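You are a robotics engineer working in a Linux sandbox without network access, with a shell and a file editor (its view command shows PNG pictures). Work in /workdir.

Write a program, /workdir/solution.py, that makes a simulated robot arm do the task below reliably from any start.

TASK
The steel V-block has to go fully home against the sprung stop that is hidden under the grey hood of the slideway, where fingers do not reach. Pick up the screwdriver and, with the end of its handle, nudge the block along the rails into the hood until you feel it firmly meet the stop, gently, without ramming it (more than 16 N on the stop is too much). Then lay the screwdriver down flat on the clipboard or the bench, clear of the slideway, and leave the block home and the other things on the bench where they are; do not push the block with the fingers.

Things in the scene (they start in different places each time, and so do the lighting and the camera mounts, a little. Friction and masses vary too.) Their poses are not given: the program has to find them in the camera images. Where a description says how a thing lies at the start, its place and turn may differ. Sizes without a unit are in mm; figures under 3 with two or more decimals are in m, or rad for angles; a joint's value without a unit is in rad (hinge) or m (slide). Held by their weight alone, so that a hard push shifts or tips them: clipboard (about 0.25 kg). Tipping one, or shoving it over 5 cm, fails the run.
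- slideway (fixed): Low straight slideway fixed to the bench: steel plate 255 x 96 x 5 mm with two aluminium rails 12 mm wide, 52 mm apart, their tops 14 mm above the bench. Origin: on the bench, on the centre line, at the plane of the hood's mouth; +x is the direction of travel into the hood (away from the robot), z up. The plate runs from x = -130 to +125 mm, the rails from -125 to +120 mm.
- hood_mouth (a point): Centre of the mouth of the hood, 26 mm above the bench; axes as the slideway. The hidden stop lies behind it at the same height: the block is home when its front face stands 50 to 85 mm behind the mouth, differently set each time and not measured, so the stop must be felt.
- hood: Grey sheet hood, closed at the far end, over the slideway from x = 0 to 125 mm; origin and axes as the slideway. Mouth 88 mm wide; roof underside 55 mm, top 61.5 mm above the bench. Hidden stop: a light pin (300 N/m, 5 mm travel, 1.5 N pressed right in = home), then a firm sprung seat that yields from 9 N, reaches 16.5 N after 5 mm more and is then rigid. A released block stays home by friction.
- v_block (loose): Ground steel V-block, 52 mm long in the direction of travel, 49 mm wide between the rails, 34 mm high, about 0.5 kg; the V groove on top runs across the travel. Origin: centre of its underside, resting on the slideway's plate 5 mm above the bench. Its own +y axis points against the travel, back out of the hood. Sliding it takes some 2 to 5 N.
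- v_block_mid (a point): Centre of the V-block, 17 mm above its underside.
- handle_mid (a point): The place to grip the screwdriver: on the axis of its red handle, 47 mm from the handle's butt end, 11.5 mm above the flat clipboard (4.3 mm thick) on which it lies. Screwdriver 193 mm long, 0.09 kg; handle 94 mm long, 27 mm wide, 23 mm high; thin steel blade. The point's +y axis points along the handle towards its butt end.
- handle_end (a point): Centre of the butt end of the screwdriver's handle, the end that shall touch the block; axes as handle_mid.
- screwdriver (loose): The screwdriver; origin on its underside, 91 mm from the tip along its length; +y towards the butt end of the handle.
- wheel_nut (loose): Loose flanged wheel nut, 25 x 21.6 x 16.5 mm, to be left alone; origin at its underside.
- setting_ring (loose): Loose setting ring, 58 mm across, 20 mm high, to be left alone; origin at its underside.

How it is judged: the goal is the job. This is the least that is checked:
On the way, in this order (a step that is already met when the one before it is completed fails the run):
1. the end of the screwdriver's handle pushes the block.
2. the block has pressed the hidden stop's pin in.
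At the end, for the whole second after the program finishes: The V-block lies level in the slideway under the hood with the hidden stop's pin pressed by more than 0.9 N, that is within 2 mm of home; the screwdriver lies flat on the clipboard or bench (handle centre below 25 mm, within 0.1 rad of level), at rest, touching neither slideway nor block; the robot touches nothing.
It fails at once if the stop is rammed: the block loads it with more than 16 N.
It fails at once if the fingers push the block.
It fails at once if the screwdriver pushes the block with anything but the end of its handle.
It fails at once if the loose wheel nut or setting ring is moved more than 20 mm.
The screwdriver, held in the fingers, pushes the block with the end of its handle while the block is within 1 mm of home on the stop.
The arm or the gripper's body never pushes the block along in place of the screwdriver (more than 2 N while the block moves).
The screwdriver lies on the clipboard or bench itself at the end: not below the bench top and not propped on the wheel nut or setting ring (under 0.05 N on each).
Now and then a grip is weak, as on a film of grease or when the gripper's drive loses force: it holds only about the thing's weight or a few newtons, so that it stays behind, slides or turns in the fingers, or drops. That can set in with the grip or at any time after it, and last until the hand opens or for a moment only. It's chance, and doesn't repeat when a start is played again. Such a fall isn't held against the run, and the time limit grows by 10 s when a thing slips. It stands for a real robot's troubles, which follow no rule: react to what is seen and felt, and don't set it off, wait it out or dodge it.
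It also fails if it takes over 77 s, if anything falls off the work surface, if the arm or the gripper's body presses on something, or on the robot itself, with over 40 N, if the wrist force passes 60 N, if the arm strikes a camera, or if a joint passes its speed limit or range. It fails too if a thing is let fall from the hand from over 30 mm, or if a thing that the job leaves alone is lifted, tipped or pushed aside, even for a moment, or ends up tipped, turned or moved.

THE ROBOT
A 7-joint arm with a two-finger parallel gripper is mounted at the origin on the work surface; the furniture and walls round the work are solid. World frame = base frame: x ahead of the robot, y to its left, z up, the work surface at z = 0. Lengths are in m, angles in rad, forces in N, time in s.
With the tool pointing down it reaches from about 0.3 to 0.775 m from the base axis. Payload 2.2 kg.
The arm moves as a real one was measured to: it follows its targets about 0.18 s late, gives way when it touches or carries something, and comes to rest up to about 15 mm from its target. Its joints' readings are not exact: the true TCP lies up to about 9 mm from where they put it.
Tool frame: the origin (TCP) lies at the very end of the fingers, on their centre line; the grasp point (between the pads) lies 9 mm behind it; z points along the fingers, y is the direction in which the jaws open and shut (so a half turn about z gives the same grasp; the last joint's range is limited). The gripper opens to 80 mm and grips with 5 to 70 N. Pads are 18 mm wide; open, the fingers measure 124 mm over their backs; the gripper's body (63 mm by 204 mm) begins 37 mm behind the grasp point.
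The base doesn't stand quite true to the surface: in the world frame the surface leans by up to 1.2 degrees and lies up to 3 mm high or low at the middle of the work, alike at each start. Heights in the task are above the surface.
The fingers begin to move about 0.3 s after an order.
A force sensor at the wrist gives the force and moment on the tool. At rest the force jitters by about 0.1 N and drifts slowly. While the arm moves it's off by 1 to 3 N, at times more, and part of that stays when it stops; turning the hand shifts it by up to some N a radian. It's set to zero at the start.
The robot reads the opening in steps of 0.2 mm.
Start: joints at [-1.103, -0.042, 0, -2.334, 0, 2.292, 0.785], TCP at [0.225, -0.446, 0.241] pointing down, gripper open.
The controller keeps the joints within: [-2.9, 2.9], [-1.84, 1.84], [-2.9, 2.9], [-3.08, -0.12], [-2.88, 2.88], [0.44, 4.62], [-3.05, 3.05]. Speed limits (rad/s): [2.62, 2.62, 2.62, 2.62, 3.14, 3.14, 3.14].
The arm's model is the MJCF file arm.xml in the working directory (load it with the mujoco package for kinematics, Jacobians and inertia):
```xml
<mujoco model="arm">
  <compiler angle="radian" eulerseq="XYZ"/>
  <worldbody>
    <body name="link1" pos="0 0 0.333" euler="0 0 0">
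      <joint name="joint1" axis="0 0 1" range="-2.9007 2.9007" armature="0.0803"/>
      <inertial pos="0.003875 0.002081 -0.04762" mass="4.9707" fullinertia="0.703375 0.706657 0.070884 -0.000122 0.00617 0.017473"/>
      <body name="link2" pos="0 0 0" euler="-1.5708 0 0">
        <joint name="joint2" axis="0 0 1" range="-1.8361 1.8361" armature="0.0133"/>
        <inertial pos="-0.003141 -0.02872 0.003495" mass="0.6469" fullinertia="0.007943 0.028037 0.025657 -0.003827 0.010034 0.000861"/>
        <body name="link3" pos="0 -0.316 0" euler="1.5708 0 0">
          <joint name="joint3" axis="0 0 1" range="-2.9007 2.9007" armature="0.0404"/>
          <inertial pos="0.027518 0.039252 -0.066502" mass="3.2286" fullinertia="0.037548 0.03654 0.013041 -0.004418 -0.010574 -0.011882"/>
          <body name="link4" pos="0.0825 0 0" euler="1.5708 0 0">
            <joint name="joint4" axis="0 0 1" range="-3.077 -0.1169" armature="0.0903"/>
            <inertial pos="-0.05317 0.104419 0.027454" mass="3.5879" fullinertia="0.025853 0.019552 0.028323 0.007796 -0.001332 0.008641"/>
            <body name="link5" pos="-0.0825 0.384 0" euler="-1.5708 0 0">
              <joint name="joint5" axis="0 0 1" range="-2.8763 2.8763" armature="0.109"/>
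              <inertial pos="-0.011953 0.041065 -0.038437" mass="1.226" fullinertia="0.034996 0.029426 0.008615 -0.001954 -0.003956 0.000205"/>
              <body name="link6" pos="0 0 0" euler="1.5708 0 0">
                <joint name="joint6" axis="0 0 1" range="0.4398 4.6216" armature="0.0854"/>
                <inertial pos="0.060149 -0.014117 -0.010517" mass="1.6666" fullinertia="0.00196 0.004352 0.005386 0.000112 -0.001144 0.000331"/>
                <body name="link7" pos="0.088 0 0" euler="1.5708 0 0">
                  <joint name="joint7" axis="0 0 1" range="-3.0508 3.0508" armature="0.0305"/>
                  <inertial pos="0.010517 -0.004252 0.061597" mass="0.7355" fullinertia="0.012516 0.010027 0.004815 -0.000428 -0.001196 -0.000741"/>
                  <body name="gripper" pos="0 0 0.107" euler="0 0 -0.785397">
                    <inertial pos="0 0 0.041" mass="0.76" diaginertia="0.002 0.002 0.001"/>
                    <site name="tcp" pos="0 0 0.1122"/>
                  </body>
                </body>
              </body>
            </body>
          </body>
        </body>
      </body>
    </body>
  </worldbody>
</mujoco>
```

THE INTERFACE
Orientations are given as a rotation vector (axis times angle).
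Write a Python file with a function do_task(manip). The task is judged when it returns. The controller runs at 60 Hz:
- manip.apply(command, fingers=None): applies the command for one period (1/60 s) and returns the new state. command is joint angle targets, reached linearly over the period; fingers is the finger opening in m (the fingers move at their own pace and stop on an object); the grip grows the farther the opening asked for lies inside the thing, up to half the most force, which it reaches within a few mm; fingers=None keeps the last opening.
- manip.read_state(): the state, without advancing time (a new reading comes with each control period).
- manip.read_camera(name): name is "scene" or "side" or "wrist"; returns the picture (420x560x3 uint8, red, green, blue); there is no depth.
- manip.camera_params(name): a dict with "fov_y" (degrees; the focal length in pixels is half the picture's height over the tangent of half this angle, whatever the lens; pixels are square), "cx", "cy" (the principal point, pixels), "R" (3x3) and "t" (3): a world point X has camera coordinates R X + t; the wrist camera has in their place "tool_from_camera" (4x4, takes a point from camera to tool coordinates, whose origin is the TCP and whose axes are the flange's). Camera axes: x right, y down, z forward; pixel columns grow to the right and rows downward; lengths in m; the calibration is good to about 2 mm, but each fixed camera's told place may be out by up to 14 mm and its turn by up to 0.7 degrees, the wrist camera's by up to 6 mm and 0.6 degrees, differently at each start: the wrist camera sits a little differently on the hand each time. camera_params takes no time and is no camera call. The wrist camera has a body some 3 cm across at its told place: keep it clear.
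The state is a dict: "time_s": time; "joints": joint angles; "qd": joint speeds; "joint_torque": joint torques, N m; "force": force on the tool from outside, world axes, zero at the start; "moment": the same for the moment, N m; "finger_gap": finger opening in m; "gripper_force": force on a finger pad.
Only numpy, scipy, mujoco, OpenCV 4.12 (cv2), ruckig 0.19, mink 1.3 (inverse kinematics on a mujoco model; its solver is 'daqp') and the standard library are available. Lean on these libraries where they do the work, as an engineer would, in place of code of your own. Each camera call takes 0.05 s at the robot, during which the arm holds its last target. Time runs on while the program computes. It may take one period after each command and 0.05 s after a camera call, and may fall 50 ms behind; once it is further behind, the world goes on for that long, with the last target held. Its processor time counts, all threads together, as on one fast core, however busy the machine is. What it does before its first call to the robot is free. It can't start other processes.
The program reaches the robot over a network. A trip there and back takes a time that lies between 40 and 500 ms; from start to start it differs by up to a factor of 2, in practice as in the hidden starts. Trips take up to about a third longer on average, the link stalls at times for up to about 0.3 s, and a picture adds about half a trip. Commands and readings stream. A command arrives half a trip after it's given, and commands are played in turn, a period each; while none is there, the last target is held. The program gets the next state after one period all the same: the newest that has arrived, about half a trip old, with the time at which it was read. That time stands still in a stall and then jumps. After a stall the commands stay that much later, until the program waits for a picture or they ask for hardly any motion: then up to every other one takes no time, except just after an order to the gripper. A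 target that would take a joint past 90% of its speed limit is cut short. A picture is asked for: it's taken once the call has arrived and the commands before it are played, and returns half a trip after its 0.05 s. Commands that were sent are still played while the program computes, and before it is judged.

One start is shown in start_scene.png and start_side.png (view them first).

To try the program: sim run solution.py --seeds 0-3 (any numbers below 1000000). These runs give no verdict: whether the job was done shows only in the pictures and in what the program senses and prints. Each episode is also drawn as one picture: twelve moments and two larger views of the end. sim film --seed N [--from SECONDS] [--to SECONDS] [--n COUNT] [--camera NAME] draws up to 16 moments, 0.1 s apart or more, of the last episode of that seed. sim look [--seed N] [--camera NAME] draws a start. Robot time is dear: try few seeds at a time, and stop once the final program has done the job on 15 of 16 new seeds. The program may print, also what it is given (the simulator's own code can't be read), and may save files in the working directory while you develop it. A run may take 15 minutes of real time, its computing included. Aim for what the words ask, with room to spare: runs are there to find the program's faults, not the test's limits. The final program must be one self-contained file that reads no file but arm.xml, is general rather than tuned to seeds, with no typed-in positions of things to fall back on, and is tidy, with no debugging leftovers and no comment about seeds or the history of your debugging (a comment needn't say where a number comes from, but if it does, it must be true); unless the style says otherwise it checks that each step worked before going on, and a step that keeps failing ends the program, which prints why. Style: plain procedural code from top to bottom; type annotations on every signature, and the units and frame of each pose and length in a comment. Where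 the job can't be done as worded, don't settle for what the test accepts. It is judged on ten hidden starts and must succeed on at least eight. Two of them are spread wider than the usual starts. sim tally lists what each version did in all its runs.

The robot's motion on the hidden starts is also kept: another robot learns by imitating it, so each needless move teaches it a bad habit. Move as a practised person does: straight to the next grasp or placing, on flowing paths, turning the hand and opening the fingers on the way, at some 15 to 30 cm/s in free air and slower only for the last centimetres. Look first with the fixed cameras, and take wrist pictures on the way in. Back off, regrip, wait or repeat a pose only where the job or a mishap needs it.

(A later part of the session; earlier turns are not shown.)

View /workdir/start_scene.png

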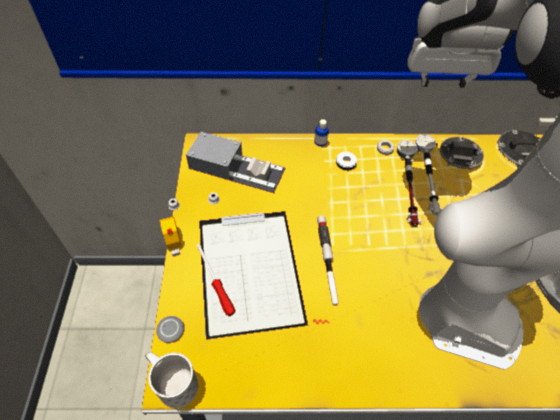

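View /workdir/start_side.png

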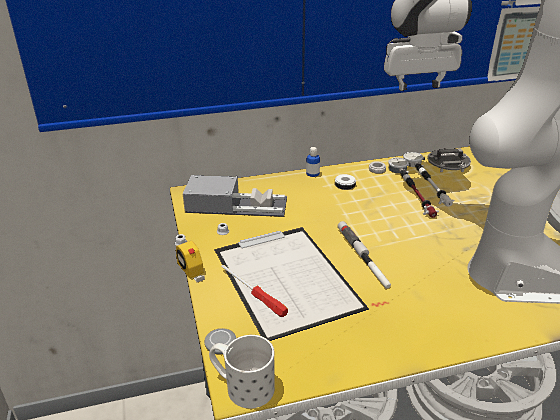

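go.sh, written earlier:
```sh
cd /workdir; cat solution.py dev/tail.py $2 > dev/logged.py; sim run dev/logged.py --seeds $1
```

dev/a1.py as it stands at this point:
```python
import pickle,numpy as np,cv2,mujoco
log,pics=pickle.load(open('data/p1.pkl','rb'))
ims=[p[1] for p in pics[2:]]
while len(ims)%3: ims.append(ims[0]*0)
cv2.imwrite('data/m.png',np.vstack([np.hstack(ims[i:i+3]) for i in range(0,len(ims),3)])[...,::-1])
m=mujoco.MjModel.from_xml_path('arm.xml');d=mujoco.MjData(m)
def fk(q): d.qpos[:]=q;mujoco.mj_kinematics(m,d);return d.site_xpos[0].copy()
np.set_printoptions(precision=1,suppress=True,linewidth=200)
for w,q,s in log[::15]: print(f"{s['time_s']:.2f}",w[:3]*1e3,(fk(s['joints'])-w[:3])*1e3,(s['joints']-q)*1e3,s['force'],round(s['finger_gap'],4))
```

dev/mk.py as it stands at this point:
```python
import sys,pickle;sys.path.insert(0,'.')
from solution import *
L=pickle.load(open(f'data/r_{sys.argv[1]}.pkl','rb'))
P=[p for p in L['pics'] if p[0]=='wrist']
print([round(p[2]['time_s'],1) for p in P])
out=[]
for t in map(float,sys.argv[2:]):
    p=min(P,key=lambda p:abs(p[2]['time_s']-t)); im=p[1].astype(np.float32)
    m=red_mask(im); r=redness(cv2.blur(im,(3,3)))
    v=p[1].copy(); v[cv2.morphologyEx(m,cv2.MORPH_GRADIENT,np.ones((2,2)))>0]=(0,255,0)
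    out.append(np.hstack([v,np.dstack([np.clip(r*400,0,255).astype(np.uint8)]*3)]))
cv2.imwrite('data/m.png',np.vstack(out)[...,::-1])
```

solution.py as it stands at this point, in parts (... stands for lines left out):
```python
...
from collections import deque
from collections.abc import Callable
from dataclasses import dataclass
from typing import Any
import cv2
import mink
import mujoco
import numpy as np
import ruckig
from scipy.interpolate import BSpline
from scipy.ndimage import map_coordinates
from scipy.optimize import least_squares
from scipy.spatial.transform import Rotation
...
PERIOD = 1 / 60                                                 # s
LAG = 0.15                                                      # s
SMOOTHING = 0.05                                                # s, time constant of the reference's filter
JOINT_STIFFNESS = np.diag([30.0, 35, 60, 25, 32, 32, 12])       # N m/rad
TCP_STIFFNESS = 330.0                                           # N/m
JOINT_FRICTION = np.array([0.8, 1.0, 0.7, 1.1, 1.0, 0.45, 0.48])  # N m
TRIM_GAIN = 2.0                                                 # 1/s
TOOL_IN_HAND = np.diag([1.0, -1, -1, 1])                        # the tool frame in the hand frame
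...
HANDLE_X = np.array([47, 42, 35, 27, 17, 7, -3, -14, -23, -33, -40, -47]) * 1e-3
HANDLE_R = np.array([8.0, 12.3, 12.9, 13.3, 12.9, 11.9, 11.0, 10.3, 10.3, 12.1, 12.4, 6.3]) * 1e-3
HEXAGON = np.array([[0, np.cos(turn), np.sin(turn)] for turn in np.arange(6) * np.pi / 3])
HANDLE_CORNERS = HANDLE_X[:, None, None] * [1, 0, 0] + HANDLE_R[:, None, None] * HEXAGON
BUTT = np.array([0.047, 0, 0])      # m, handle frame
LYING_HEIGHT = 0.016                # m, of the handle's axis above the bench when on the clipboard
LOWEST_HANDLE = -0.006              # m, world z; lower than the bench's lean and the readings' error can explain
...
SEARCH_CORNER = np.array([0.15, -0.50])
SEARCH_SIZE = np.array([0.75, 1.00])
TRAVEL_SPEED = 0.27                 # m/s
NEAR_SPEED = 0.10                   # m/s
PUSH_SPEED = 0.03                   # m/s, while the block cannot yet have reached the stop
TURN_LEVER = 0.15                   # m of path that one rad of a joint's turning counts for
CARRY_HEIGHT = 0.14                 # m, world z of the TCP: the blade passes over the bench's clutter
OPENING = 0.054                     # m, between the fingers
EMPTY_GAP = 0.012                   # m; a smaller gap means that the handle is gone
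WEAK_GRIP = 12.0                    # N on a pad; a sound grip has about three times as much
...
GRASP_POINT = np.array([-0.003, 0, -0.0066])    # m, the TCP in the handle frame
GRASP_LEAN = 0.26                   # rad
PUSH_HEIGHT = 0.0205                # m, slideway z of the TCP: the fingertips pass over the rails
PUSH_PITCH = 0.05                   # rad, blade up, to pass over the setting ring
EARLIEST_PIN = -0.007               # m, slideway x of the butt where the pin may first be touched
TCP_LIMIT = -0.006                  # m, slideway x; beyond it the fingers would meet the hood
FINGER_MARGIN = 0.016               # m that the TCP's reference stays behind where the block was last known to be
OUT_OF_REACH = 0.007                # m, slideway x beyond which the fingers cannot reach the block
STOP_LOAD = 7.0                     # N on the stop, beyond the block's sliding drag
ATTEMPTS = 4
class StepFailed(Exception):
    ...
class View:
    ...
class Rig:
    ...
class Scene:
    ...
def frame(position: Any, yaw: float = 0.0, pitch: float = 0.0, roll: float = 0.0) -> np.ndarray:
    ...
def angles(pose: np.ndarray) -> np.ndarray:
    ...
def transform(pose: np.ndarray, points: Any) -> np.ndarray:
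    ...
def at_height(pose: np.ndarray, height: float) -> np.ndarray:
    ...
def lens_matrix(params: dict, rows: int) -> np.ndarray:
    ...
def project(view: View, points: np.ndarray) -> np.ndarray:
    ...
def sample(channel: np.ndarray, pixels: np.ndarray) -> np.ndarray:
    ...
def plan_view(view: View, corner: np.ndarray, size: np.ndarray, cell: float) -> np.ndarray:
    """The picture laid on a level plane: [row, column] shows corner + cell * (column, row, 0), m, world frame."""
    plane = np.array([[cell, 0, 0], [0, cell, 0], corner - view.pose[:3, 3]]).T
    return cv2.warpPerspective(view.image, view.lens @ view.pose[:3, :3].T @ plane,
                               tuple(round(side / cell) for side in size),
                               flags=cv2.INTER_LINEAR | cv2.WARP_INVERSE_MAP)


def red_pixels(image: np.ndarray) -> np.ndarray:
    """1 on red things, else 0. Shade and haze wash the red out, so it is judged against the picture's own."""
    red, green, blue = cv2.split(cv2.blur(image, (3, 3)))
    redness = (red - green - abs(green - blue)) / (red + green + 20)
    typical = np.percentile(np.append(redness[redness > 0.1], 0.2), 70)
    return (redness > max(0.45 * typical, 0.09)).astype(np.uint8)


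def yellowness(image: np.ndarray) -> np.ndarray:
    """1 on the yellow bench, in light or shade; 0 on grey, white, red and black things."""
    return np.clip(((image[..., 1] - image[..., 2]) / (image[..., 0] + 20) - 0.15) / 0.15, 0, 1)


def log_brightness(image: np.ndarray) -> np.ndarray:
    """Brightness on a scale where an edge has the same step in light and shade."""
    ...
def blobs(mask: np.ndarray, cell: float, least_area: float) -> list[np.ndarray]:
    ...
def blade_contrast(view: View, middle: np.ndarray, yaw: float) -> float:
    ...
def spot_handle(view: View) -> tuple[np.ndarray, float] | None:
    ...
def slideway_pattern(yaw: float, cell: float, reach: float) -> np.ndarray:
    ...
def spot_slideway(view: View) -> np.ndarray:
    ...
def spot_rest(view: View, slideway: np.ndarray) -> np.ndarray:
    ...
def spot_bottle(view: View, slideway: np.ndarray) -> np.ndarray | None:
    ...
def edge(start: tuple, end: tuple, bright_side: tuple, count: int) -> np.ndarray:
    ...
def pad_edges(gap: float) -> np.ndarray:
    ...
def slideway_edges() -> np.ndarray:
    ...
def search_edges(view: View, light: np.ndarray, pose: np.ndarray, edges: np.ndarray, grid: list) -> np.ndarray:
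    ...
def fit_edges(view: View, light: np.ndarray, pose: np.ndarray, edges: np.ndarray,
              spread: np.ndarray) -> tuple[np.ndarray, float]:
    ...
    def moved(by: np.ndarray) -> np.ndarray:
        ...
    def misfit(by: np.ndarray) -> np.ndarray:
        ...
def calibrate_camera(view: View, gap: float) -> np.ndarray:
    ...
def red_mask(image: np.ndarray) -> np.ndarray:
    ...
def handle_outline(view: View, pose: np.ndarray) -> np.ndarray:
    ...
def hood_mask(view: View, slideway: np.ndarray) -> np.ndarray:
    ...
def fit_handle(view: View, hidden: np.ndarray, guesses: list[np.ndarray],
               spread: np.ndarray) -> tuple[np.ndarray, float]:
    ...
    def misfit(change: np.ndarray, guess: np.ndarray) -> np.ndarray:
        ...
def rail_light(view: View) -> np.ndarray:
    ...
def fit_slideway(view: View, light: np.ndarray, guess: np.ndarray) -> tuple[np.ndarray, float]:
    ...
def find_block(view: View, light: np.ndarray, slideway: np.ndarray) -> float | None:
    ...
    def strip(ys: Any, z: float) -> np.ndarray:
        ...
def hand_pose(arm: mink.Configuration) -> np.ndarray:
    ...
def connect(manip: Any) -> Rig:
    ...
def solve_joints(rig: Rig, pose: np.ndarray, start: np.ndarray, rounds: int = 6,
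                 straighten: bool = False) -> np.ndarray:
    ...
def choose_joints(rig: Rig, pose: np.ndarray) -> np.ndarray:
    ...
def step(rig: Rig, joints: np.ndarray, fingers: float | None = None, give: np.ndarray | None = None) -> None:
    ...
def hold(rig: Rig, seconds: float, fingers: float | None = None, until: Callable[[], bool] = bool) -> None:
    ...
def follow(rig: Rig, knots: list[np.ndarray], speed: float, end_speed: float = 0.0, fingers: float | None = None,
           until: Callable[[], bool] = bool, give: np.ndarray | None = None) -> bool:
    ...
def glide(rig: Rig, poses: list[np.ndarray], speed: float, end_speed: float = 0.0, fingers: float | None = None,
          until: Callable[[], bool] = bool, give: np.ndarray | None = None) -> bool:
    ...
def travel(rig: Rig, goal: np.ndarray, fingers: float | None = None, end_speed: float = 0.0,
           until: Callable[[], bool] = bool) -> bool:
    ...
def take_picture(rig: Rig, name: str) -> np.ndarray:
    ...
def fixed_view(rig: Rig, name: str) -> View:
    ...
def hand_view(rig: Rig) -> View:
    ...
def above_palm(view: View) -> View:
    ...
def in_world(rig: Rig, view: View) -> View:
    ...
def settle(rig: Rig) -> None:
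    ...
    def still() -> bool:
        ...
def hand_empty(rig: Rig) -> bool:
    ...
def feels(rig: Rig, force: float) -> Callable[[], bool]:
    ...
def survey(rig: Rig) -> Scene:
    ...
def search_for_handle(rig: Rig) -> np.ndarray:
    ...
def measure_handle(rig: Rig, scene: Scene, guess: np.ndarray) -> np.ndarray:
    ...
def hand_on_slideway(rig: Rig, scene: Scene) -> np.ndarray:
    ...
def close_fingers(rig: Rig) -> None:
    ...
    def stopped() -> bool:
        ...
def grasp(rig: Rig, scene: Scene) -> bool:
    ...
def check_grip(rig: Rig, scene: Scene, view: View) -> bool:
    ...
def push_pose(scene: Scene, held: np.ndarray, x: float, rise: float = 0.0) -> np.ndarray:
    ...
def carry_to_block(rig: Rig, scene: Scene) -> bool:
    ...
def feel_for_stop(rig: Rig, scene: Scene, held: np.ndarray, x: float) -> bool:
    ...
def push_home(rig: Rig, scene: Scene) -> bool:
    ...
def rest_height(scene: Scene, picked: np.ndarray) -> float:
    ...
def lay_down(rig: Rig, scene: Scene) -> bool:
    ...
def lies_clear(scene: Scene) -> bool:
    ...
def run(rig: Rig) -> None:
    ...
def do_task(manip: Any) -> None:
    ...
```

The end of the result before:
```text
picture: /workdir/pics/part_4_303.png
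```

```bash
cd /workdir && sim run solution.py --seeds 304-307
```

```text
seed 304: ran (25.51 s, 0.55 s of it while the program computed)
  peaks (forces smoothed over 0.04 s; joint_speed as a share of its limit): {'wrist_N': 12.26, 'joint_speed': 0.43}
  printed:
    felt the stop 27 mm behind the mouth: 11.3 N, 4.3 N of it drag
    the block is home and the screwdriver is laid down
seed 305: ran (26.49 s, 0.44 s of it while the program computed)
  peaks (forces smoothed over 0.04 s; joint_speed as a share of its limit): {'wrist_N': 13.59, 'joint_speed': 0.55}
  printed:
    felt the stop 15 mm behind the mouth: 12.0 N, 5.0 N of it drag
    the block is home and the screwdriver is laid down
seed 306: ran (22.32 s, 0.45 s of it while the program computed)
  peaks (forces smoothed over 0.04 s; joint_speed as a share of its limit): {'wrist_N': 11.05, 'joint_speed': 0.55}
  printed:
    felt the stop -1 mm behind the mouth: 10.2 N, 3.2 N of it drag
    the block is home and the screwdriver is laid down
seed 307: ran (27.14 s, 0.43 s of it while the program computed)
  peaks (forces smoothed over 0.04 s; joint_speed as a share of its limit): {'wrist_N': 13.46, 'joint_speed': 0.44}
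  printed:
    felt the stop 14 mm behind the mouth: 11.4 N, 4.3 N of it drag
    the block is home and the screwdriver is laid down
seed 304 drawn, picture: /workdir/pics/film_42_304.png
seed 305 drawn, picture: /workdir/pics/film_42_305.png
seed 306 drawn, picture: /workdir/pics/film_42_306.png
seed 307 drawn, picture: /workdir/pics/film_42_307.png
4 run
```

```bash
cd /workdir && cat > dev/ends.py <<'E'
import sys,glob,cv2,numpy as np,os
o=[]
for s in sys.argv[1:]:
    f=max(glob.glob(f'pics/film_*_{s}.png'),key=os.path.getmtime);im=cv2.imread(f)
    r=np.hstack([im[:225,:300],im[225:450,600:900],cv2.resize(im[675:],(600,225),interpolation=cv2.INTER_AREA)]);cv2.putText(r,s,(5,215),0,.8,(0,255,0),2);o.append(r)
cv2.imwrite('data/m.png',np.vstack(o))
E
python dev/ends.py 300 302 304 305 306 307; sim tally | tail -1
```

View /workdir/data/m.png

```text
version 17, solution.py as it stands: 8 runs, on seeds 300-307; peak wrist force 14 N, highest fall 0 mm, largest shift of a thing to be left alone 0 mm
```

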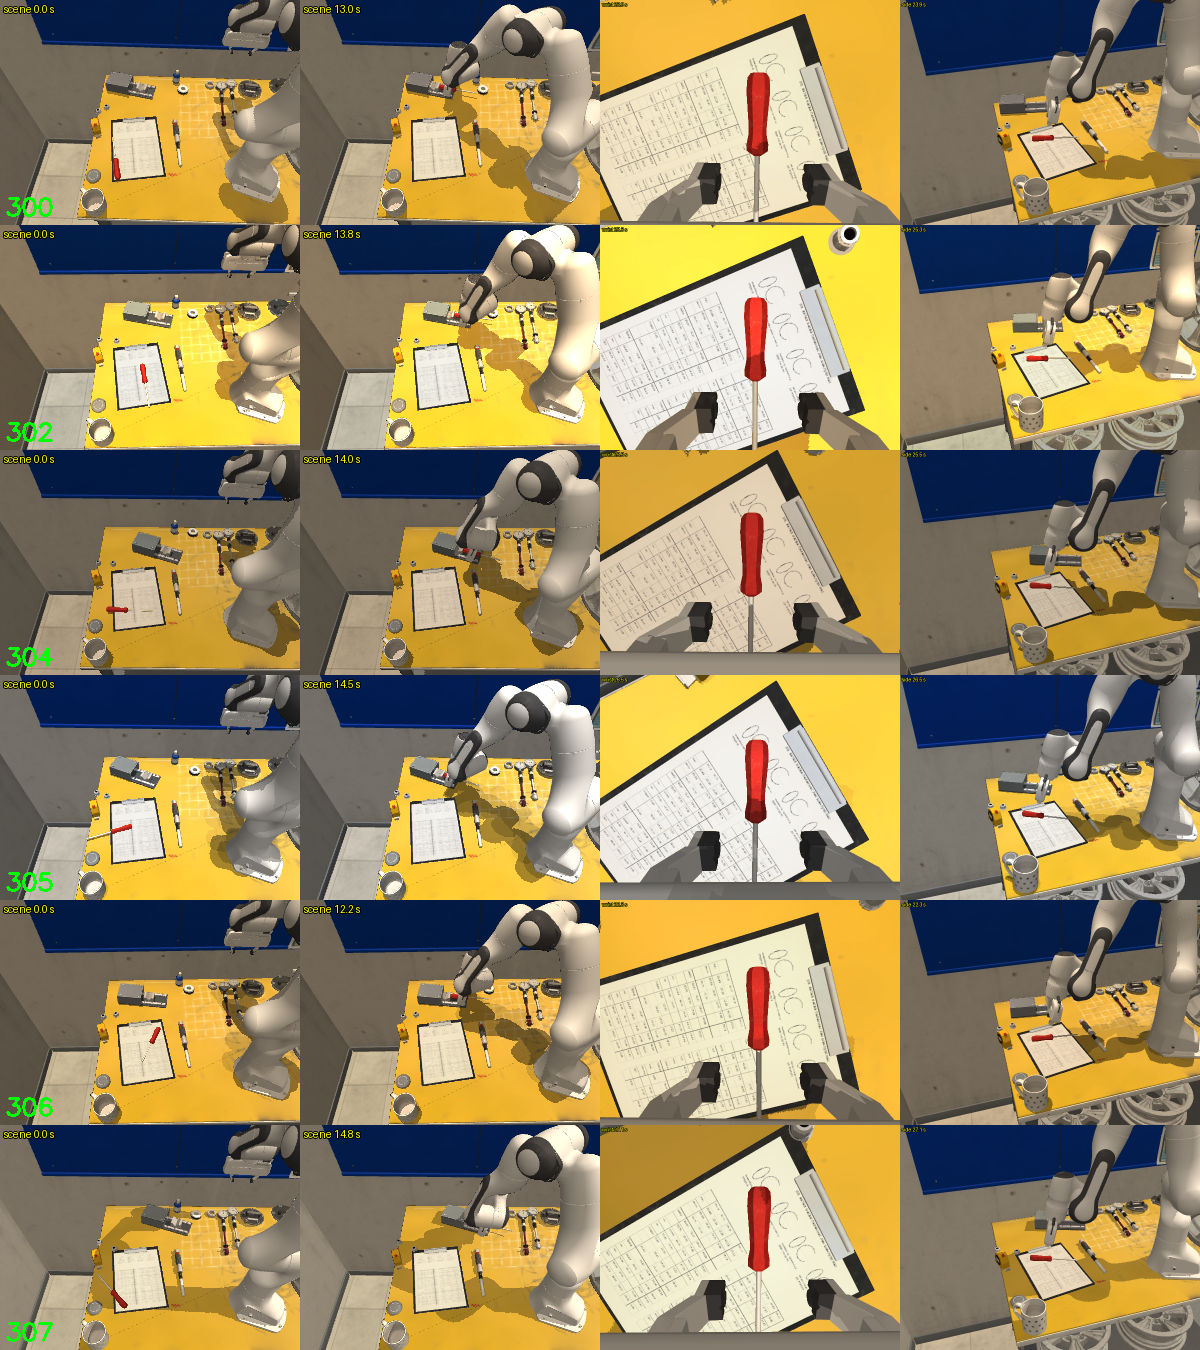

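```bash
cd /workdir && sim run solution.py --seeds 308-311 | grep -v drawn
```

```text
seed 308: ran (24.48 s, 0.54 s of it while the program computed)
  peaks (forces smoothed over 0.04 s; joint_speed as a share of its limit): {'wrist_N': 11.51, 'joint_speed': 0.42}
  printed:
    felt the stop 27 mm behind the mouth: 10.8 N, 3.7 N of it drag
    the block is home and the screwdriver is laid down
seed 309: ran (26.41 s, 1.08 s of it while the program computed)
  peaks (forces smoothed over 0.04 s; joint_speed as a share of its limit): {'wrist_N': 11.45, 'joint_speed': 0.54}
  printed:
    felt the stop 30 mm behind the mouth: 10.2 N, 3.2 N of it drag
    giving up: the wrist camera cannot make out the screwdriver's handle
seed 310: ran (24.08 s, 0.47 s of it while the program computed)
  peaks (forces smoothed over 0.04 s; joint_speed as a share of its limit): {'wrist_N': 12.47, 'joint_speed': 0.3}
  printed:
    felt the stop 9 mm behind the mouth: 11.4 N, 4.4 N of it drag
    the block is home and the screwdriver is laid down
seed 311: ran (23.62 s, 0.45 s of it while the program computed)
  peaks (forces smoothed over 0.04 s; joint_speed as a share of its limit): {'wrist_N': 9.6, 'joint_speed': 0.49}
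  printed:
    felt the stop 7 mm behind the mouth: 8.9 N, 1.8 N of it drag
    the block is home and the screwdriver is laid down
4 run
```

```bash
cd /workdir && cp $(ls -t pics/film_*_309.png | head -1) data/m2.png; sim film --seed 309 --from 19 --to 26.3 --n 12 --camera wrist
```

View /workdir/data/m2.png

```text
picture: /workdir/pics/part_5_309.png
```

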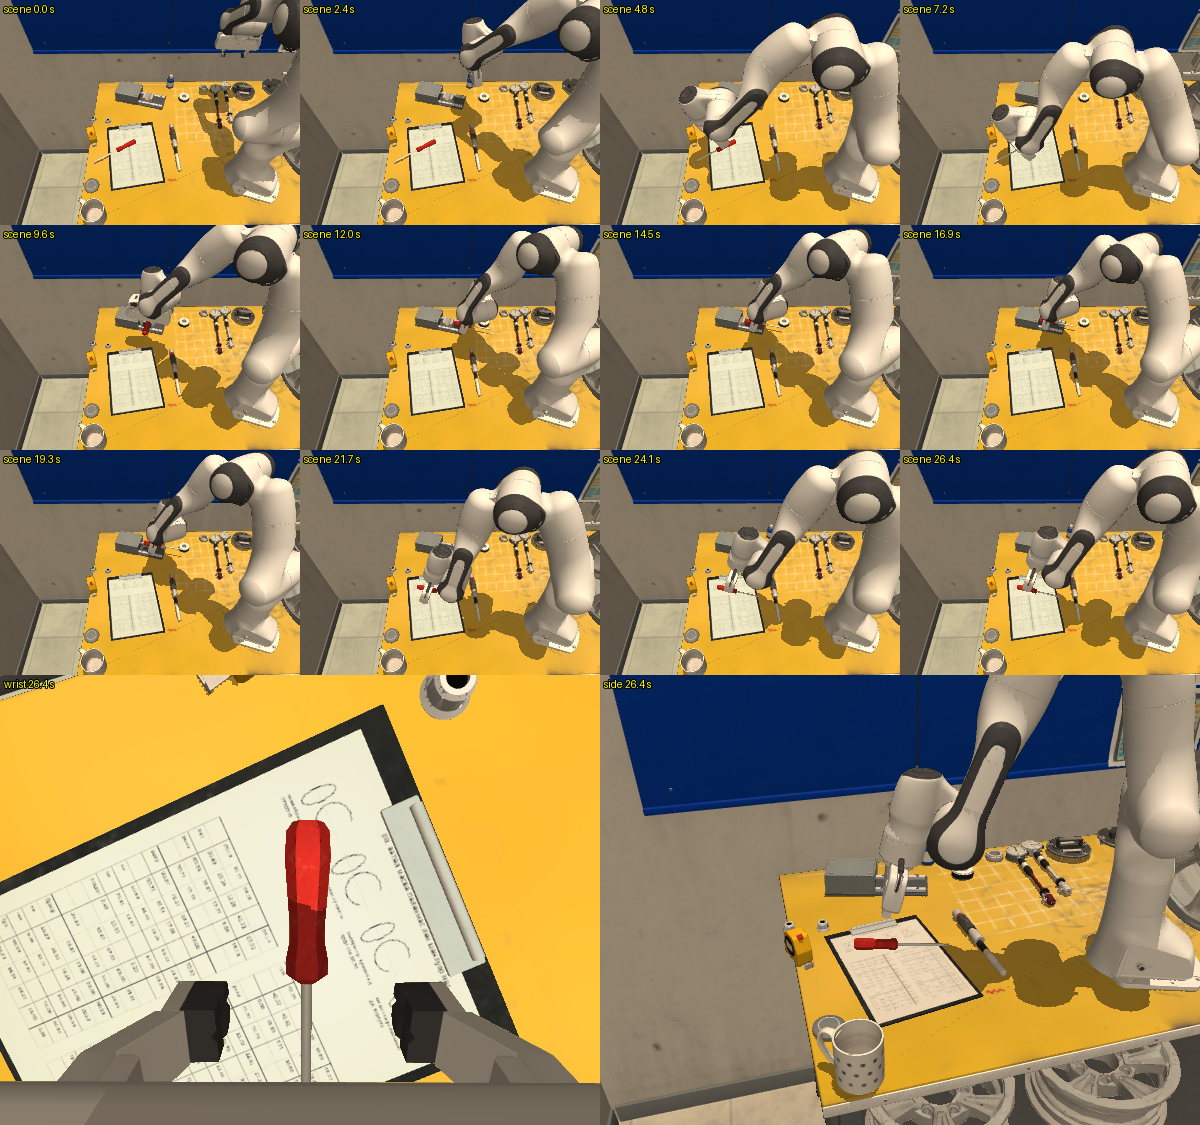

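```bash
cd /workdir && bash dev/go.sh 309
```

```text
seed 309: ran (31.65 s, 1.62 s of it while the program computed)
  peaks (forces smoothed over 0.04 s; joint_speed as a share of its limit): {'wrist_N': 11.46, 'joint_speed': 0.54}
  printed:
      0.0-  0.4 survey: Scene(handle=array([ trip 0.07 bottle [-0.133 -0.136  0.052] slide [ 605. -180.    0.] [0.24 0.   0.  ] h [510.8 118.5  16. ] [-2.073  0.     0.   ]
      4.7-  4.7 fit_handle: [504.1 120.7  12.6] [-2.108 -0.019 -0.002] 0.866
      5.6-  5.6 fit_handle: [503.1 121.6  13.6] [-2.096  0.044 -0.004] 0.858
      5.6-  7.7 grasp: True gap 24.8 F 35
      8.2-  9.3 search_for_handle: [505.9 117.   16. ] [-2.089  0.     0.   ]
     10.4- 10.4 fit_handle: [507.6 118.9  14.9] [-2.103  0.149 -0.001] 0.877
     11.1- 11.1 fit_handle: [506.9 119.   13.4] [-2.104  0.083  0.004] 0.852
    gripping again: the block is not home yet
     11.1- 13.3 grasp: True gap 24.8 F 35
     16.6- 16.6 fit_handle: [5.5 0.3 8.5] [0.012 0.264 0.004] 0.977
     16.6- 16.6 check_grip: True gap 24.8 F 35
     16.6- 16.6 fit_slideway: [ 591.6 -178.8    5.6] [ 0.236  0.007 -0.029] 0.970
     16.6- 16.6 find_block: -0.068
     19.3- 19.3 fit_handle: [5.9 0.3 8.4] [ 0.009  0.271 -0.002] 0.982
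     19.3- 19.3 check_grip: True gap 24.8 F 35
     20.4- 20.4 fit_handle: [5.9 0.3 8.7] [0.01  0.268 0.001] 0.980
     20.4- 20.4 check_grip: True gap 24.8 F 35
     22.0- 22.0 fit_handle: [6.8 0.3 8.8] [0.009 0.271 0.   ] 0.984
     22.0- 22.0 check_grip: True gap 24.8 F 35
    felt the stop 30 mm behind the mouth: 10.4 N, 3.4 N of it drag
     17.6- 23.8 feel_for_stop: True
     16.6- 24.6 push_home: True
     24.6- 27.5 lay_down: True
     29.1- 29.1 fit_handle: [515.9  89.9  16.5] [0.253 0.002 0.002] 0.814
     29.6- 29.6 fit_handle: [518.2  90.7  17.5] [0.252 0.153 0.001] 0.804
     30.2- 30.2 fit_handle: [517.5  90.1  16.4] [ 0.243 -0.055  0.002] 0.813
    giving up: the wrist camera cannot make out the screwdriver's handle
    log 987696
seed 309 drawn, picture: /workdir/pics/film_47_309.png
1 run
```

```bash
cd /workdir && sed -i 's/r=redness(cv2.blur(im,(3,3)))/R,G,B=cv2.split(cv2.blur(im,(3,3))); r=(R-G-abs(G-B))\/(R+G+20)/' dev/mk.py && python dev/mk.py 987696 4.7 29.1
```

View /workdir/data/m.png

```text
[0.4, 4.7, 5.6, 9.3, 10.4, 11.1, 16.6, 19.3, 20.4, 22.0, 29.1, 29.6, 30.2]
```

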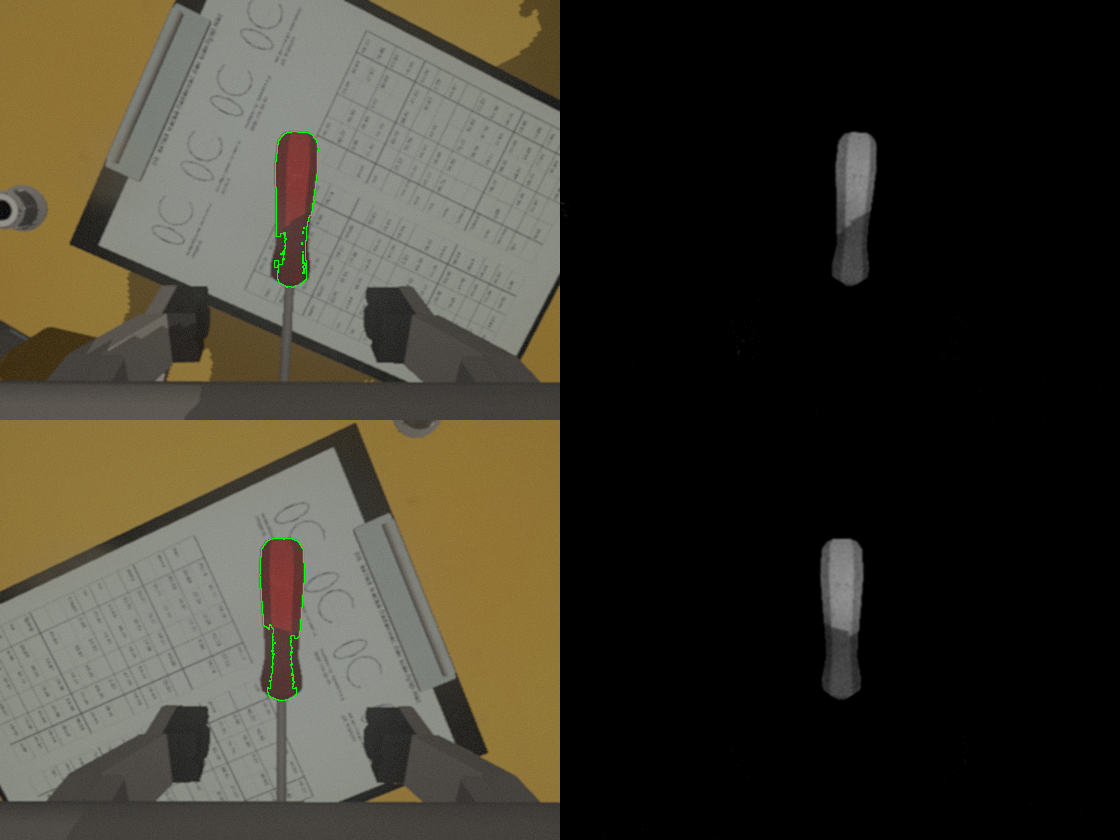

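```bash
cd /workdir && cat > dev/cmp3.py <<'E'
import sys,pickle,glob,time;sys.path[:0]=['.','dev']
import solution as N
from solution import *
np.set_printoptions(precision=3,suppress=True,linewidth=220)
c=mink.Configuration(mujoco.MjModel.from_xml_path('arm.xml'))
def haze(im,h): return (im*(1-h)+h*im.mean((0,1))).astype('f4')
def rd(image,k=0):
    R,G,B=cv2.split(cv2.blur(image,(3,3)));return (R-G-abs(G-B))/(R+G+20)
def mk(fl,rel,n,op):
    def f(image):
        r=rd(image);m=(r>np.maximum(rel*cv2.dilate(r,np.ones((n,n))),fl)).astype(np.uint8)
        return cv2.morphologyEx(m,cv2.MORPH_OPEN,np.ones((3,3))) if op else m
    return f
V={'cur':N.red_pixels,'fix.07':mk(.07,0,3,1),'loc.06/.4/5':mk(.06,.4,5,1),'loc.07/.4/5':mk(.07,.4,5,1),'loc.05/.4/5':mk(.05,.4,5,1),'loc.06/.3/5':mk(.06,.3,5,1),'loc.06/.5/3':mk(.06,.5,3,1)}
cases=[]
for f in sorted(glob.glob('data/r_*.pkl')):
    L=pickle.load(open(f,'rb'));S=[e[3][0] for e in L['ev'] if e[0]=='fit_slideway']
    for e in L['ev']:
        if e[0]!='fit_handle' or e[3][1]<.7:continue
        p=[p for p in L['pics'] if abs(p[2]['time_s']-e[2])<1e-6][-1];c.update(p[2]['joints'])
        v=above_palm(View(p[1].astype('f4'),lens_matrix(p[3],420),p[4])); H=hand_pose(c)
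        inhand=np.linalg.norm(e[3][0][:3,3])<.1
        w=View(v.image,v.lens,v.pose if inhand else H@v.pose)
        cases.append((f,e[2],w,hood_mask(w,(np.linalg.inv(H) if inhand else np.eye(4))@S[-1]),inhand,e[3]))
print(len(cases))
for name,fn in V.items():
  N.red_pixels=fn
  for h,cast in ((0,[1,1,1]),(.15,[1,1,1]),(0,[1.04,.97,1.0])):
    ov=[];dz=[];pit=[];none=0
    for f,t,w,hid,inhand,old in cases:
        w=View((haze(w.image,h)*cast).astype('f4'),w.lens,w.pose)
        if inhand: g=[old[0]];sp=np.array([0.02, 0.002, 0.003, 0.03,0.15, 0.02])
        else:
            fo=N.spot_handle(w); none+=fo is None; st=old[0] if fo is None else fo[0]; sp=np.array([0.02, 0.02, 0.015, 0.2, 0.05, 0.02])
            g=[st @ frame([0, 0, rise], yaw, pitch) for rise, pitch in ((0, 0), (0.015, -0.2), (0.015, 0.2)) for yaw in (0, np.pi)]
        P,o=N.fit_handle(w,hid,g,sp);ov.append(o)
        if old[1]>.945: dz.append((P-old[0])[2,3]*1e3)
        if not inhand: pit.append(abs(angles(P)[1]))
    print(name,h,cast,'ov',np.sort(ov)[:4],np.median(ov).round(3),'dz',np.percentile(dz,[0,50,100]),'pitch',np.sort(pit)[-3:],'none',none)
E
python dev/cmp3.py
```

```text
107
cur 0 [1, 1, 1] ov [0.804 0.813 0.814 0.852] 0.966 dz [-1.88   0.007  3.162] pitch [0.083 0.149 0.153] none 0
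cur 0.15 [1, 1, 1] ov [0.726 0.748 0.767 0.776] 0.967 dz [-1.955  0.     3.045] pitch [0.061 0.081 0.149] none 0
cur 0 [1.04, 0.97, 1.0] ov [0.893 0.917 0.919 0.948] 0.967 dz [-2.358  0.056  3.113] pitch [0.033 0.037 0.063] none 0
fix.07 0 [1, 1, 1] ov [0.945 0.948 0.951 0.953] 0.966 dz [-2.441  0.447  3.105] pitch [0.033 0.058 0.076] none 0
fix.07 0.15 [1, 1, 1] ov [0.869 0.88  0.911 0.929] 0.967 dz [-2.113  0.115  3.094] pitch [0.055 0.057 0.068] none 0
fix.07 0 [1.04, 0.97, 1.0] ov [0.843 0.843 0.9   0.9  ] 0.961 dz [-2.037  0.698  8.281] pitch [0.042 0.063 0.086] none 0
loc.06/.4/5 0 [1, 1, 1] ov [0.93  0.933 0.935 0.95 ] 0.964 dz [-2.482  0.053  3.58 ] pitch [0.034 0.039 0.065] none 0
loc.06/.4/5 0.15 [1, 1, 1] ov [0.927 0.931 0.947 0.951] 0.967 dz [-2.456  0.024  3.146] pitch [0.035 0.04  0.065] none 0
loc.06/.4/5 0 [1.04, 0.97, 1.0] ov [0.73  0.752 0.809 0.833] 0.962 dz [-2.517  0.089 21.009] pitch [0.036 0.047 0.063] none 0
loc.07/.4/5 0 [1, 1, 1] ov [0.95  0.952 0.952 0.952] 0.967 dz [-2.482  0.052  3.113] pitch [0.034 0.039 0.065] none 0
loc.07/.4/5 0.15 [1, 1, 1] ov [0.868 0.879 0.911 0.929] 0.967 dz [-2.456  0.024  3.066] pitch [0.04  0.041 0.065] none 0
loc.07/.4/5 0 [1.04, 0.97, 1.0] ov [0.831 0.835 0.881 0.897] 0.962 dz [-2.517  0.11  10.904] pitch [0.036 0.047 0.063] none 0
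loc.05/.4/5 0 [1, 1, 1] ov [0.908 0.914 0.916 0.925] 0.964 dz [-2.482  0.051  3.113] pitch [0.034 0.039 0.065] none 0
loc.05/.4/5 0.15 [1, 1, 1] ov [0.951 0.953 0.953 0.953] 0.967 dz [-2.456  0.024  3.066] pitch [0.037 0.04  0.065] none 0
loc.05/.4/5 0 [1.04, 0.97, 1.0] ov [0.58  0.632 0.636 0.642] 0.96 dz [-2.517  0.11  31.096] pitch [0.033 0.047 0.063] none 0
loc.06/.3/5 0 [1, 1, 1] ov [0.933 0.937 0.942 0.946] 0.964 dz [-2.395  0.16   3.43 ] pitch [0.034 0.048 0.069] none 0
loc.06/.3/5 0.15 [1, 1, 1] ov [0.93  0.931 0.947 0.948] 0.967 dz [-2.445  0.089  3.173] pitch [0.035 0.05  0.069] none 0
loc.06/.3/5 0 [1.04, 0.97, 1.0] ov [0.76  0.811 0.813 0.834] 0.961 dz [-2.48   0.335 16.64 ] pitch [0.037 0.062 0.07 ] none 0
loc.06/.5/3 0 [1, 1, 1] ov [0.93  0.935 0.944 0.948] 0.964 dz [-2.482  0.082  3.46 ] pitch [0.037 0.045 0.062] none 0
loc.06/.5/3 0.15 [1, 1, 1] ov [0.929 0.931 0.947 0.948] 0.967 dz [-1.94   0.048  3.112] pitch [0.036 0.045 0.065] none 0
loc.06/.5/3 0 [1.04, 0.97, 1.0] ov [0.766 0.803 0.812 0.833] 0.961 dz [-2.509  0.112 21.15 ] pitch [0.036 0.036 0.064] none 0
```

```bash
cd /workdir && python - <<'E'
s=open('dev/cmp3.py').read()
a=s.index("V={");b=s.index("cases=[]")
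s=s[:a]+'''def mk2(fl,k,pc,off,den=20):
    def f(image):
        im=cv2.blur(image,(3,3))
        if k: im=im-k*np.percentile(im[::4,::4,1],1)
        R,G,B=cv2.split(im);r=(R-G-abs(G-B))/(R+G+den)
        o=max(np.percentile(r[::4,::4],pc),0) if off else 0
        m=(r>np.maximum(.4*cv2.dilate(r,np.ones((5,5))),fl+o)).astype(np.uint8)
        return cv2.morphologyEx(m,cv2.MORPH_OPEN,np.ones((3,3)))
    return f
V={'off.055/85':mk2(.055,0,85,1),'off.06/80':mk2(.06,0,80,1),'dh.1':mk2(.1,1,0,0,40),'dh.085':mk2(.085,1,0,0,40),'dh.075+off':mk2(.075,1,80,1,40),'dh.07/60':mk2(.07,1,80,1,60)}
'''+s[b:]
s=s.replace("(0,[1.04,.97,1.0]))","(0,[1.04,.97,1.0]),(.1,[.98,1.02,.98]))")
open('dev/cmp3.py','w').write(s)
E
python dev/cmp3.py
```

```text
107
off.055/85 0 [1, 1, 1] ov [0.928 0.946 0.949 0.95 ] 0.964 dz [-2.482  0.053  3.113] pitch [0.034 0.039 0.065] none 0
off.055/85 0.15 [1, 1, 1] ov [0.943 0.949 0.951 0.953] 0.967 dz [-2.456  0.024  3.066] pitch [0.034 0.04  0.065] none 0
off.055/85 0 [1.04, 0.97, 1.0] ov [0.928 0.947 0.949 0.95 ] 0.965 dz [-2.517  0.089  3.119] pitch [0.036 0.047 0.063] none 0
off.055/85 0.1 [0.98, 1.02, 0.98] ov [0.841 0.859 0.862 0.905] 0.966 dz [-2.429  0.008  3.124] pitch [0.056 0.063 0.091] none 0
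off.06/80 0 [1, 1, 1] ov [0.935 0.95  0.952 0.952] 0.964 dz [-2.482  0.052  3.113] pitch [0.034 0.039 0.065] none 0
off.06/80 0.15 [1, 1, 1] ov [0.927 0.931 0.947 0.951] 0.967 dz [-2.456  0.024  3.146] pitch [0.035 0.04  0.065] none 0
off.06/80 0 [1.04, 0.97, 1.0] ov [0.93  0.937 0.947 0.95 ] 0.965 dz [-2.517  0.092  3.119] pitch [0.036 0.047 0.063] none 0
off.06/80 0.1 [0.98, 1.02, 0.98] ov [0.829 0.833 0.834 0.868] 0.966 dz [-2.429  0.008  3.124] pitch [0.063 0.076 0.1  ] none 0
dh.1 0 [1, 1, 1] ov [0.926 0.94  0.941 0.942] 0.963 dz [-2.458  0.084  3.094] pitch [0.034 0.034 0.065] none 0
dh.1 0.15 [1, 1, 1] ov [0.948 0.95  0.953 0.953] 0.967 dz [-2.445  0.04   3.128] pitch [0.033 0.04  0.069] none 0
dh.1 0 [1.04, 0.97, 1.0] ov [0.732 0.786 0.788 0.798] 0.961 dz [-2.494  0.112 18.472] pitch [0.037 0.05  0.064] none 0
dh.1 0.1 [0.98, 1.02, 0.98] ov [0.877 0.89  0.902 0.912] 0.967 dz [-2.429  0.02   3.127] pitch [0.059 0.076 0.119] none 2
dh.085 0 [1, 1, 1] ov [0.889 0.906 0.918 0.92 ] 0.963 dz [-2.458  0.066  4.408] pitch [0.034 0.038 0.065] none 0
dh.085 0.15 [1, 1, 1] ov [0.95  0.953 0.953 0.953] 0.967 dz [-2.445  0.045  3.079] pitch [0.034 0.04  0.069] none 0
dh.085 0 [1.04, 0.97, 1.0] ov [0.637 0.651 0.713 0.761] 0.961 dz [-2.494  0.144 34.527] pitch [0.037 0.05  0.064] none 0
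dh.085 0.1 [0.98, 1.02, 0.98] ov [0.918 0.92  0.934 0.935] 0.967 dz [-2.429  0.02   3.141] pitch [0.044 0.059 0.062] none 1
dh.075+off 0 [1, 1, 1] ov [0.873 0.897 0.906 0.908] 0.962 dz [-2.458  0.075  3.238] pitch [0.034 0.036 0.065] none 0
dh.075+off 0.15 [1, 1, 1] ov [0.95  0.952 0.953 0.953] 0.967 dz [-2.445  0.052  3.11 ] pitch [0.037 0.04  0.069] none 0
dh.075+off 0 [1.04, 0.97, 1.0] ov [0.853 0.857 0.868 0.895] 0.962 dz [-2.494  0.144  7.241] pitch [0.037 0.05  0.064] none 0
dh.075+off 0.1 [0.98, 1.02, 0.98] ov [0.928 0.93  0.946 0.947] 0.967 dz [-2.429  0.02   3.126] pitch [0.036 0.044 0.059] none 0
dh.07/60 0 [1, 1, 1] ov [0.917 0.92  0.932 0.944] 0.963 dz [-2.482  0.059  4.28 ] pitch [0.034 0.046 0.064] none 0
dh.07/60 0.15 [1, 1, 1] ov [0.95  0.952 0.953 0.953] 0.967 dz [-2.456  0.045  3.09 ] pitch [0.032 0.042 0.064] none 0
dh.07/60 0 [1.04, 0.97, 1.0] ov [0.891 0.913 0.931 0.936] 0.963 dz [-2.517  0.11   4.976] pitch [0.036 0.037 0.064] none 0
dh.07/60 0.1 [0.98, 1.02, 0.98] ov [0.917 0.919 0.929 0.935] 0.967 dz [-2.429  0.007  3.113] pitch [0.059 0.065 0.092] none 0
/workdir/dev/cmp3.py:18: RuntimeWarning: divide by zero encountered in divide
  R,G,B=cv2.split(im);r=(R-G-abs(G-B))/(R+G+den)
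```

```bash
cd /workdir && python - <<'E'
s=open('solution.py').read()
a=s.index("def red_pixels("); b=s.index("def yellowness(")
s=s[:a]+'''def red_pixels(image: np.ndarray) -> np.ndarray:
    """1 on red things, else 0. Shade and haze wash the red out, so anything clearly redder than grey counts."""
    red, green, blue = cv2.split(cv2.blur(image, (3, 3)))
    redness = (red - green - abs(green - blue)) / (red + green + 20)
    grey = max(np.percentile(redness[::4, ::4], 85), 0)
    mask = redness > np.maximum(grey + 0.055, 0.4 * cv2.dilate(redness, np.ones((5, 5))))
    return cv2.morphologyEx(mask.astype(np.uint8), cv2.MORPH_OPEN, np.ones((3, 3)))


'''+s[b:]
open('solution.py','w').write(s)
E
python dev/cmp2.py | cut -c1-220; python dev/cmp.py | grep -v '^   side\|^   scene'| cut -c1-200
```

```text
data/look/scene_146.png slide/bottle [ 0.575 -0.23   0.   ] [ 0.575 -0.23   0.   ] [-0.051 -0.143  0.052] None
data/look/scene_146.png slide/bottle [ 0.575 -0.23   0.   ] [ 0.575 -0.23   0.   ] [-0.049 -0.144  0.052] None
data/look/side_147.png 0 (array([0.412, 0.149, 0.016]), np.float64(1.7027893827415748), np.float64(1.100819098193555)) (array([0.412, 0.154, 0.016]), np.float64(1.695928213327377), np.float64(1.6005367888304889))
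data/look/side_147.png 0.12 (array([0.412, 0.149, 0.016]), np.float64(1.7027893827415748), np.float64(1.100819098193555)) (array([0.412, 0.154, 0.016]), np.float64(1.6975476738333781), np.float64(1.5091950681286121))
data/look/side_155.png 0 (array([0.496, 0.206, 0.016]), np.float64(-1.1694806058731766), np.float64(1.3610226797415745)) (array([0.492, 0.218, 0.016]), np.float64(1.9450824129730686), np.float64(0.5031072633325507))
data/look/side_155.png 0.12 (array([0.496, 0.206, 0.016]), np.float64(-1.1694806058731766), np.float64(1.3610226797415745)) (array([0.492, 0.216, 0.016]), np.float64(1.9454514023860312), np.float64(0.1377829670628501))
data/look/side_159.png 0 None (array([0.454, 0.252, 0.016]), np.float64(-1.1588587455630734), np.float64(2.060289265008954))
data/look/side_159.png 0.12 None (array([0.453, 0.253, 0.016]), np.float64(-1.1669400167310064), np.float64(1.2923586868858066))
120
data/r_017739.pkl 9.725 [ 527.755 -157.81     7.673] [(array([ 527.756, -157.799,    7.61 ]), 0.99, -0.08499999999999996), (array([ 527.759, -157.821,    7.616]), 0.99, -0.08499999999999996)]
data/r_047598.pkl 9.5917 [ 561.931 -141.842    5.949] [(array([ 561.934, -141.805,    6.028]), 0.97, -0.07199999999999995), (array([ 561.938, -141.803,    6.117]), 0.96, -0.07099999999999995)]
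data/r_090528.pkl 10.0333 [ 522.689 -174.537    6.666] [(array([ 522.675, -174.519,    6.682]), 0.97, -0.06099999999999994), (array([ 522.686, -174.524,    6.613]), 0.99, -0.06099999999999994)]
data/r_119083.pkl 9.625 [ 533.165 -163.235    5.437] [(array([ 533.175, -163.235,    5.427]), 0.97, -0.07099999999999995), (array([ 533.177, -163.222,    5.524]), 0.97, -0.07099999999999995)]
data/r_119083.pkl 28.4667 [ 534.578 -162.566    6.451] [(array([ 534.598, -162.595,    6.472]), 0.99, -0.128), (array([ 534.588, -162.581,    6.501]), 0.99, -0.128)]
data/r_303383.pkl 10.0333 [ 573.243 -155.617    5.608] [(array([ 573.243, -155.626,    5.516]), 1.0, -0.061999999999999944), (array([ 573.255, -155.617,    5.755]), 1.0, -0.061999999999999944)]
data/r_303383.pkl 24.7167 [ 574.79  -154.673    6.983] [(array([ 574.815, -154.661,    6.971]), 0.99, None), (array([ 574.796, -154.705,    7.004]), 0.97, None)]
data/r_342962.pkl 9.9083 [ 590.175 -195.521    7.86 ] [(array([ 590.188, -195.514,    7.846]), 0.99, -0.07299999999999995), (array([ 590.181, -195.504,    7.759]), 0.99, -0.07299999999999995)]
data/r_367164.pkl 13.925 [ 617.418 -106.008    5.585] [(array([ 617.444, -106.027,    5.947]), 0.98, -0.06499999999999995), (array([ 617.436, -105.997,    5.936]), 0.98, -0.06499999999999995)]
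data/r_367164.pkl 29.7333 [ 616.561 -104.944    6.06 ] [(array([ 616.555, -104.92 ,    6.051]), 0.97, -0.06499999999999995), (array([ 616.53 , -104.926,    6.058]), 0.99, -0.06499999999999995)]
data/r_801245.pkl 10.075 [ 601.151 -199.027    8.837] [(array([ 601.145, -199.095,    8.999]), 0.98, -0.07599999999999996), (array([ 601.146, -199.093,    9.042]), 0.98, -0.07599999999999996)]
data/r_873641.pkl 10.2417 [ 680.247 -143.763    7.714] [(array([ 680.22 , -143.743,    7.659]), 1.0, -0.07999999999999996), (array([ 680.222, -143.752,    7.713]), 1.0, -0.07999999999999996)]
data/r_873641.pkl 25.3333 [ 680.077 -142.633    7.353] [(array([ 680.096, -142.631,    7.306]), 0.9, -0.016999999999999904), (array([ 680.085, -142.642,    7.414]), 0.91, -0.016999999999999904)]
data/r_937176.pkl 10.0667 [ 633.274 -158.033    8.439] [(array([ 633.279, -158.023,    8.434]), 0.92, -0.08199999999999996), (array([ 633.281, -158.061,    8.289]), 0.92, -0.08199999999999996)]
data/r_965977.pkl 15.8333 [ 584.218 -116.526    5.733] [(array([ 584.183, -116.565,    5.509]), 0.98, -0.08799999999999997), (array([ 584.202, -116.577,    5.564]), 0.98, -0.08799999999999997)]
data/r_982327.pkl 10.4917 [ 664.252 -119.255    8.995] [(array([ 664.261, -119.284,    9.247]), 0.95, -0.09599999999999997), (array([ 664.259, -119.253,    9.312]), 0.95, -0.09599999999999997)]
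data/r_987696.pkl 16.65 [ 591.619 -178.845    5.631] [(array([ 591.614, -178.883,    5.533]), 0.97, -0.06799999999999995), (array([ 591.62 , -178.878,    5.491]), 0.96, -0.06799999999999995)]
data/r_017739.pkl
   4.7 [432.4 178.4  10.9] [ 1.25 -0.01] 0.95 | [432.3 177.8  14. ] [1.25 0.03] 0.96 | [432.3 177.8  14. ] [1.25 0.03] 0.96
   17.1 [ 3.9  0.1 10. ] [-0.02  0.37] 0.98 | [5.9 0.1 9.6] [-0.02  0.36] 0.98 | [ 4.3  0.1 10. ] [-0.02  0.36] 0.98
   23.3 [524.4  76.4 -34. ] [0.1  0.07] 0.84 | [515.8  80.7  18. ] [0.12 0.  ] 0.96 | [515.8  80.7  18. ] [0.12 0.01] 0.96
   24.7 [516.9  78.4   3.9] [0.14 0.22] 0.80 | [515.9  81.2  17.6] [ 0.12 -0.  ] 0.96 | [515.9  81.2  17.6] [ 0.12 -0.  ] 0.96
   25.9 [515.   74.9 -32.4] [0.09 0.16] 0.79 | [514.3  80.   16.6] [0.12 0.01] 0.96 | [514.3  80.   16.6] [0.12 0.01] 0.96
   32.2 [526.8  75.3 -34.6] [0.12 0.11] 0.83 | [517.5  79.9  17.5] [0.13 0.01] 0.96 | [517.5  79.9  17.5] [0.13 0.01] 0.96
   33.5 [520.1  78.6   2.9] [0.15 0.21] 0.82 | [519.1  80.6  18.2] [ 0.13 -0.  ] 0.97 | [519.1  80.6  18.2] [ 0.13 -0.  ] 0.97
   34.8 [523.7  75.5 -24.9] [0.11 0.14] 0.80 | [517.4  79.5  17.9] [ 0.13 -0.01] 0.96 | [517.4  79.5  17.9] [ 0.13 -0.01] 0.96
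   40.4 [519.6  73.3 -34.4] [0.11 0.2 ] 0.81 | [512.   79.4  17.8] [ 0.13 -0.  ] 0.95 | [512.   79.4  17.7] [ 0.13 -0.  ] 0.95
   41.9 [512.8  76.9   9. ] [-2.99 -0.1 ] 0.79 | [512.3  79.8  17.9] [ 0.14 -0.  ] 0.97 | [512.3  79.8  17.9] [ 0.14 -0.  ] 0.97
data/r_047598.pkl
data/r_090528.pkl
   4.8 [440.4 243.8  13.6] [0.93 0.01] 0.96 | [440.2 243.9  14.8] [0.93 0.02] 0.95 | [440.2 243.8  14.6] [0.93 0.02] 0.96
   10.0 [2.5 0.2 7.6] [-0.02  0.28] 0.97 | [2.5 0.1 6.3] [-0.01  0.24] 0.96 | [2.5 0.2 7.6] [-0.02  0.28] 0.97
   15.4 [1.3 0.2 7.4] [-0.03  0.37] 0.99 | [2.8 0.1 7.7] [-0.03  0.38] 0.96 | [1.  0.2 7.5] [-0.03  0.38] 0.98
   23.4 [519.9  82.8  16.7] [ 0.05 -0.02] 0.94 | [519.6  82.8  18.4] [0.06 0.02] 0.96 | [519.6  82.8  18.4] [0.06 0.02] 0.96
data/r_119083.pkl
   15.7 [ 5.1  1.2 -0.3] [0.02 0.22] 0.96 | [ 3.6  1.1 -0.3] [0.02 0.22] 0.96 | [ 3.6  1.1 -0.3] [0.02 0.22] 0.96
data/r_303383.pkl
data/r_342962.pkl
   22.8 [514.1  87.3  15.9] [0.18 0.08] 0.94 | [514.   87.5  17.7] [0.18 0.01] 0.96 | [514.   87.5  17.7] [0.18 0.01] 0.96
   29.1 [512.4  86.   15.4] [0.17 0.04] 0.93 | [512.4  86.2  16.7] [0.18 0.02] 0.96 | [512.4  86.2  16.7] [0.18 0.02] 0.96
data/r_367164.pkl
   23.6 [514.1  84.   16.8] [0.2 0. ] 0.00 | [514.1  84.   16.8] [0.2 0. ] 0.00 | [514.1  84.   16.8] [0.2 0. ] 0.00
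data/r_801245.pkl
   10.1 [3.8 0.1 5.9] [0.01 0.25] 0.97 | [3.9 0.1 7.5] [0.01 0.3 ] 0.96 | [3.8 0.1 5.9] [0.01 0.26] 0.97
data/r_873641.pkl
data/r_937176.pkl
data/r_965977.pkl
   9.0 [43.5 45.6 31.7] [-0.02  0.4 ] 0.16 | [48.7 45.3 29.9] [-0.02  0.38] 0.15 | [48.7 45.3 29.9] [-0.02  0.39] 0.15
data/r_982327.pkl
data/r_987696.pkl
   4.7 [ 483.7  106.  -110.4] [-2.08 -0.24] 0.73 | [503.8 120.9  14.5] [-2.09  0.03] 0.96 | [503.8 120.9  14.5] [-2.09  0.03] 0.96
   5.6 [ 483.7  100.3 -121.9] [-2.14  0.37] 0.72 | [503.2 121.9  14.9] [-2.09  0.02] 0.96 | [503.2 121.9  14.8] [-2.09  0.02] 0.96
   10.4 [498.2 106.9 -80.9] [-2.07 -0.36] 0.78 | [507.6 119.5  15.5] [-2.09  0.03] 0.96 | [507.6 119.5  15.5] [-2.09  0.03] 0.96
   11.1 [ 491.7   98.7 -132.4] [-2.07 -0.16] 0.75 | [506.8 119.5  15.1] [-2.09  0.02] 0.96 | [506.8 119.5  15.1] [-2.09  0.02] 0.96
   22.0 [6.9 0.3 8.9] [0.01 0.29] 0.98 | [ 9.8  0.3 10.1] [0.   0.26] 0.93 | [6.6 0.3 8.9] [0.01 0.29] 0.98
   29.1 [535.2  90.9 -27.9] [-2.85  0.97] 0.89 | [515.9  90.1  17.7] [0.24 0.02] 0.96 | [515.8  90.1  17.6] [0.24 0.01] 0.96
   29.6 [543.7  92.1 -85.1] [0.26 0.32] 0.77 | [517.1  90.7  18.4] [0.24 0.01] 0.96 | [517.2  90.6  18. ] [0.24 0.02] 0.95
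   30.2 [537.1  90.6 -49.8] [ 0.24 -0.91] 0.85 | [517.4  90.2  17.9] [0.24 0.01] 0.96 | [517.4  90.2  17.7] [0.24 0.01] 0.94
```

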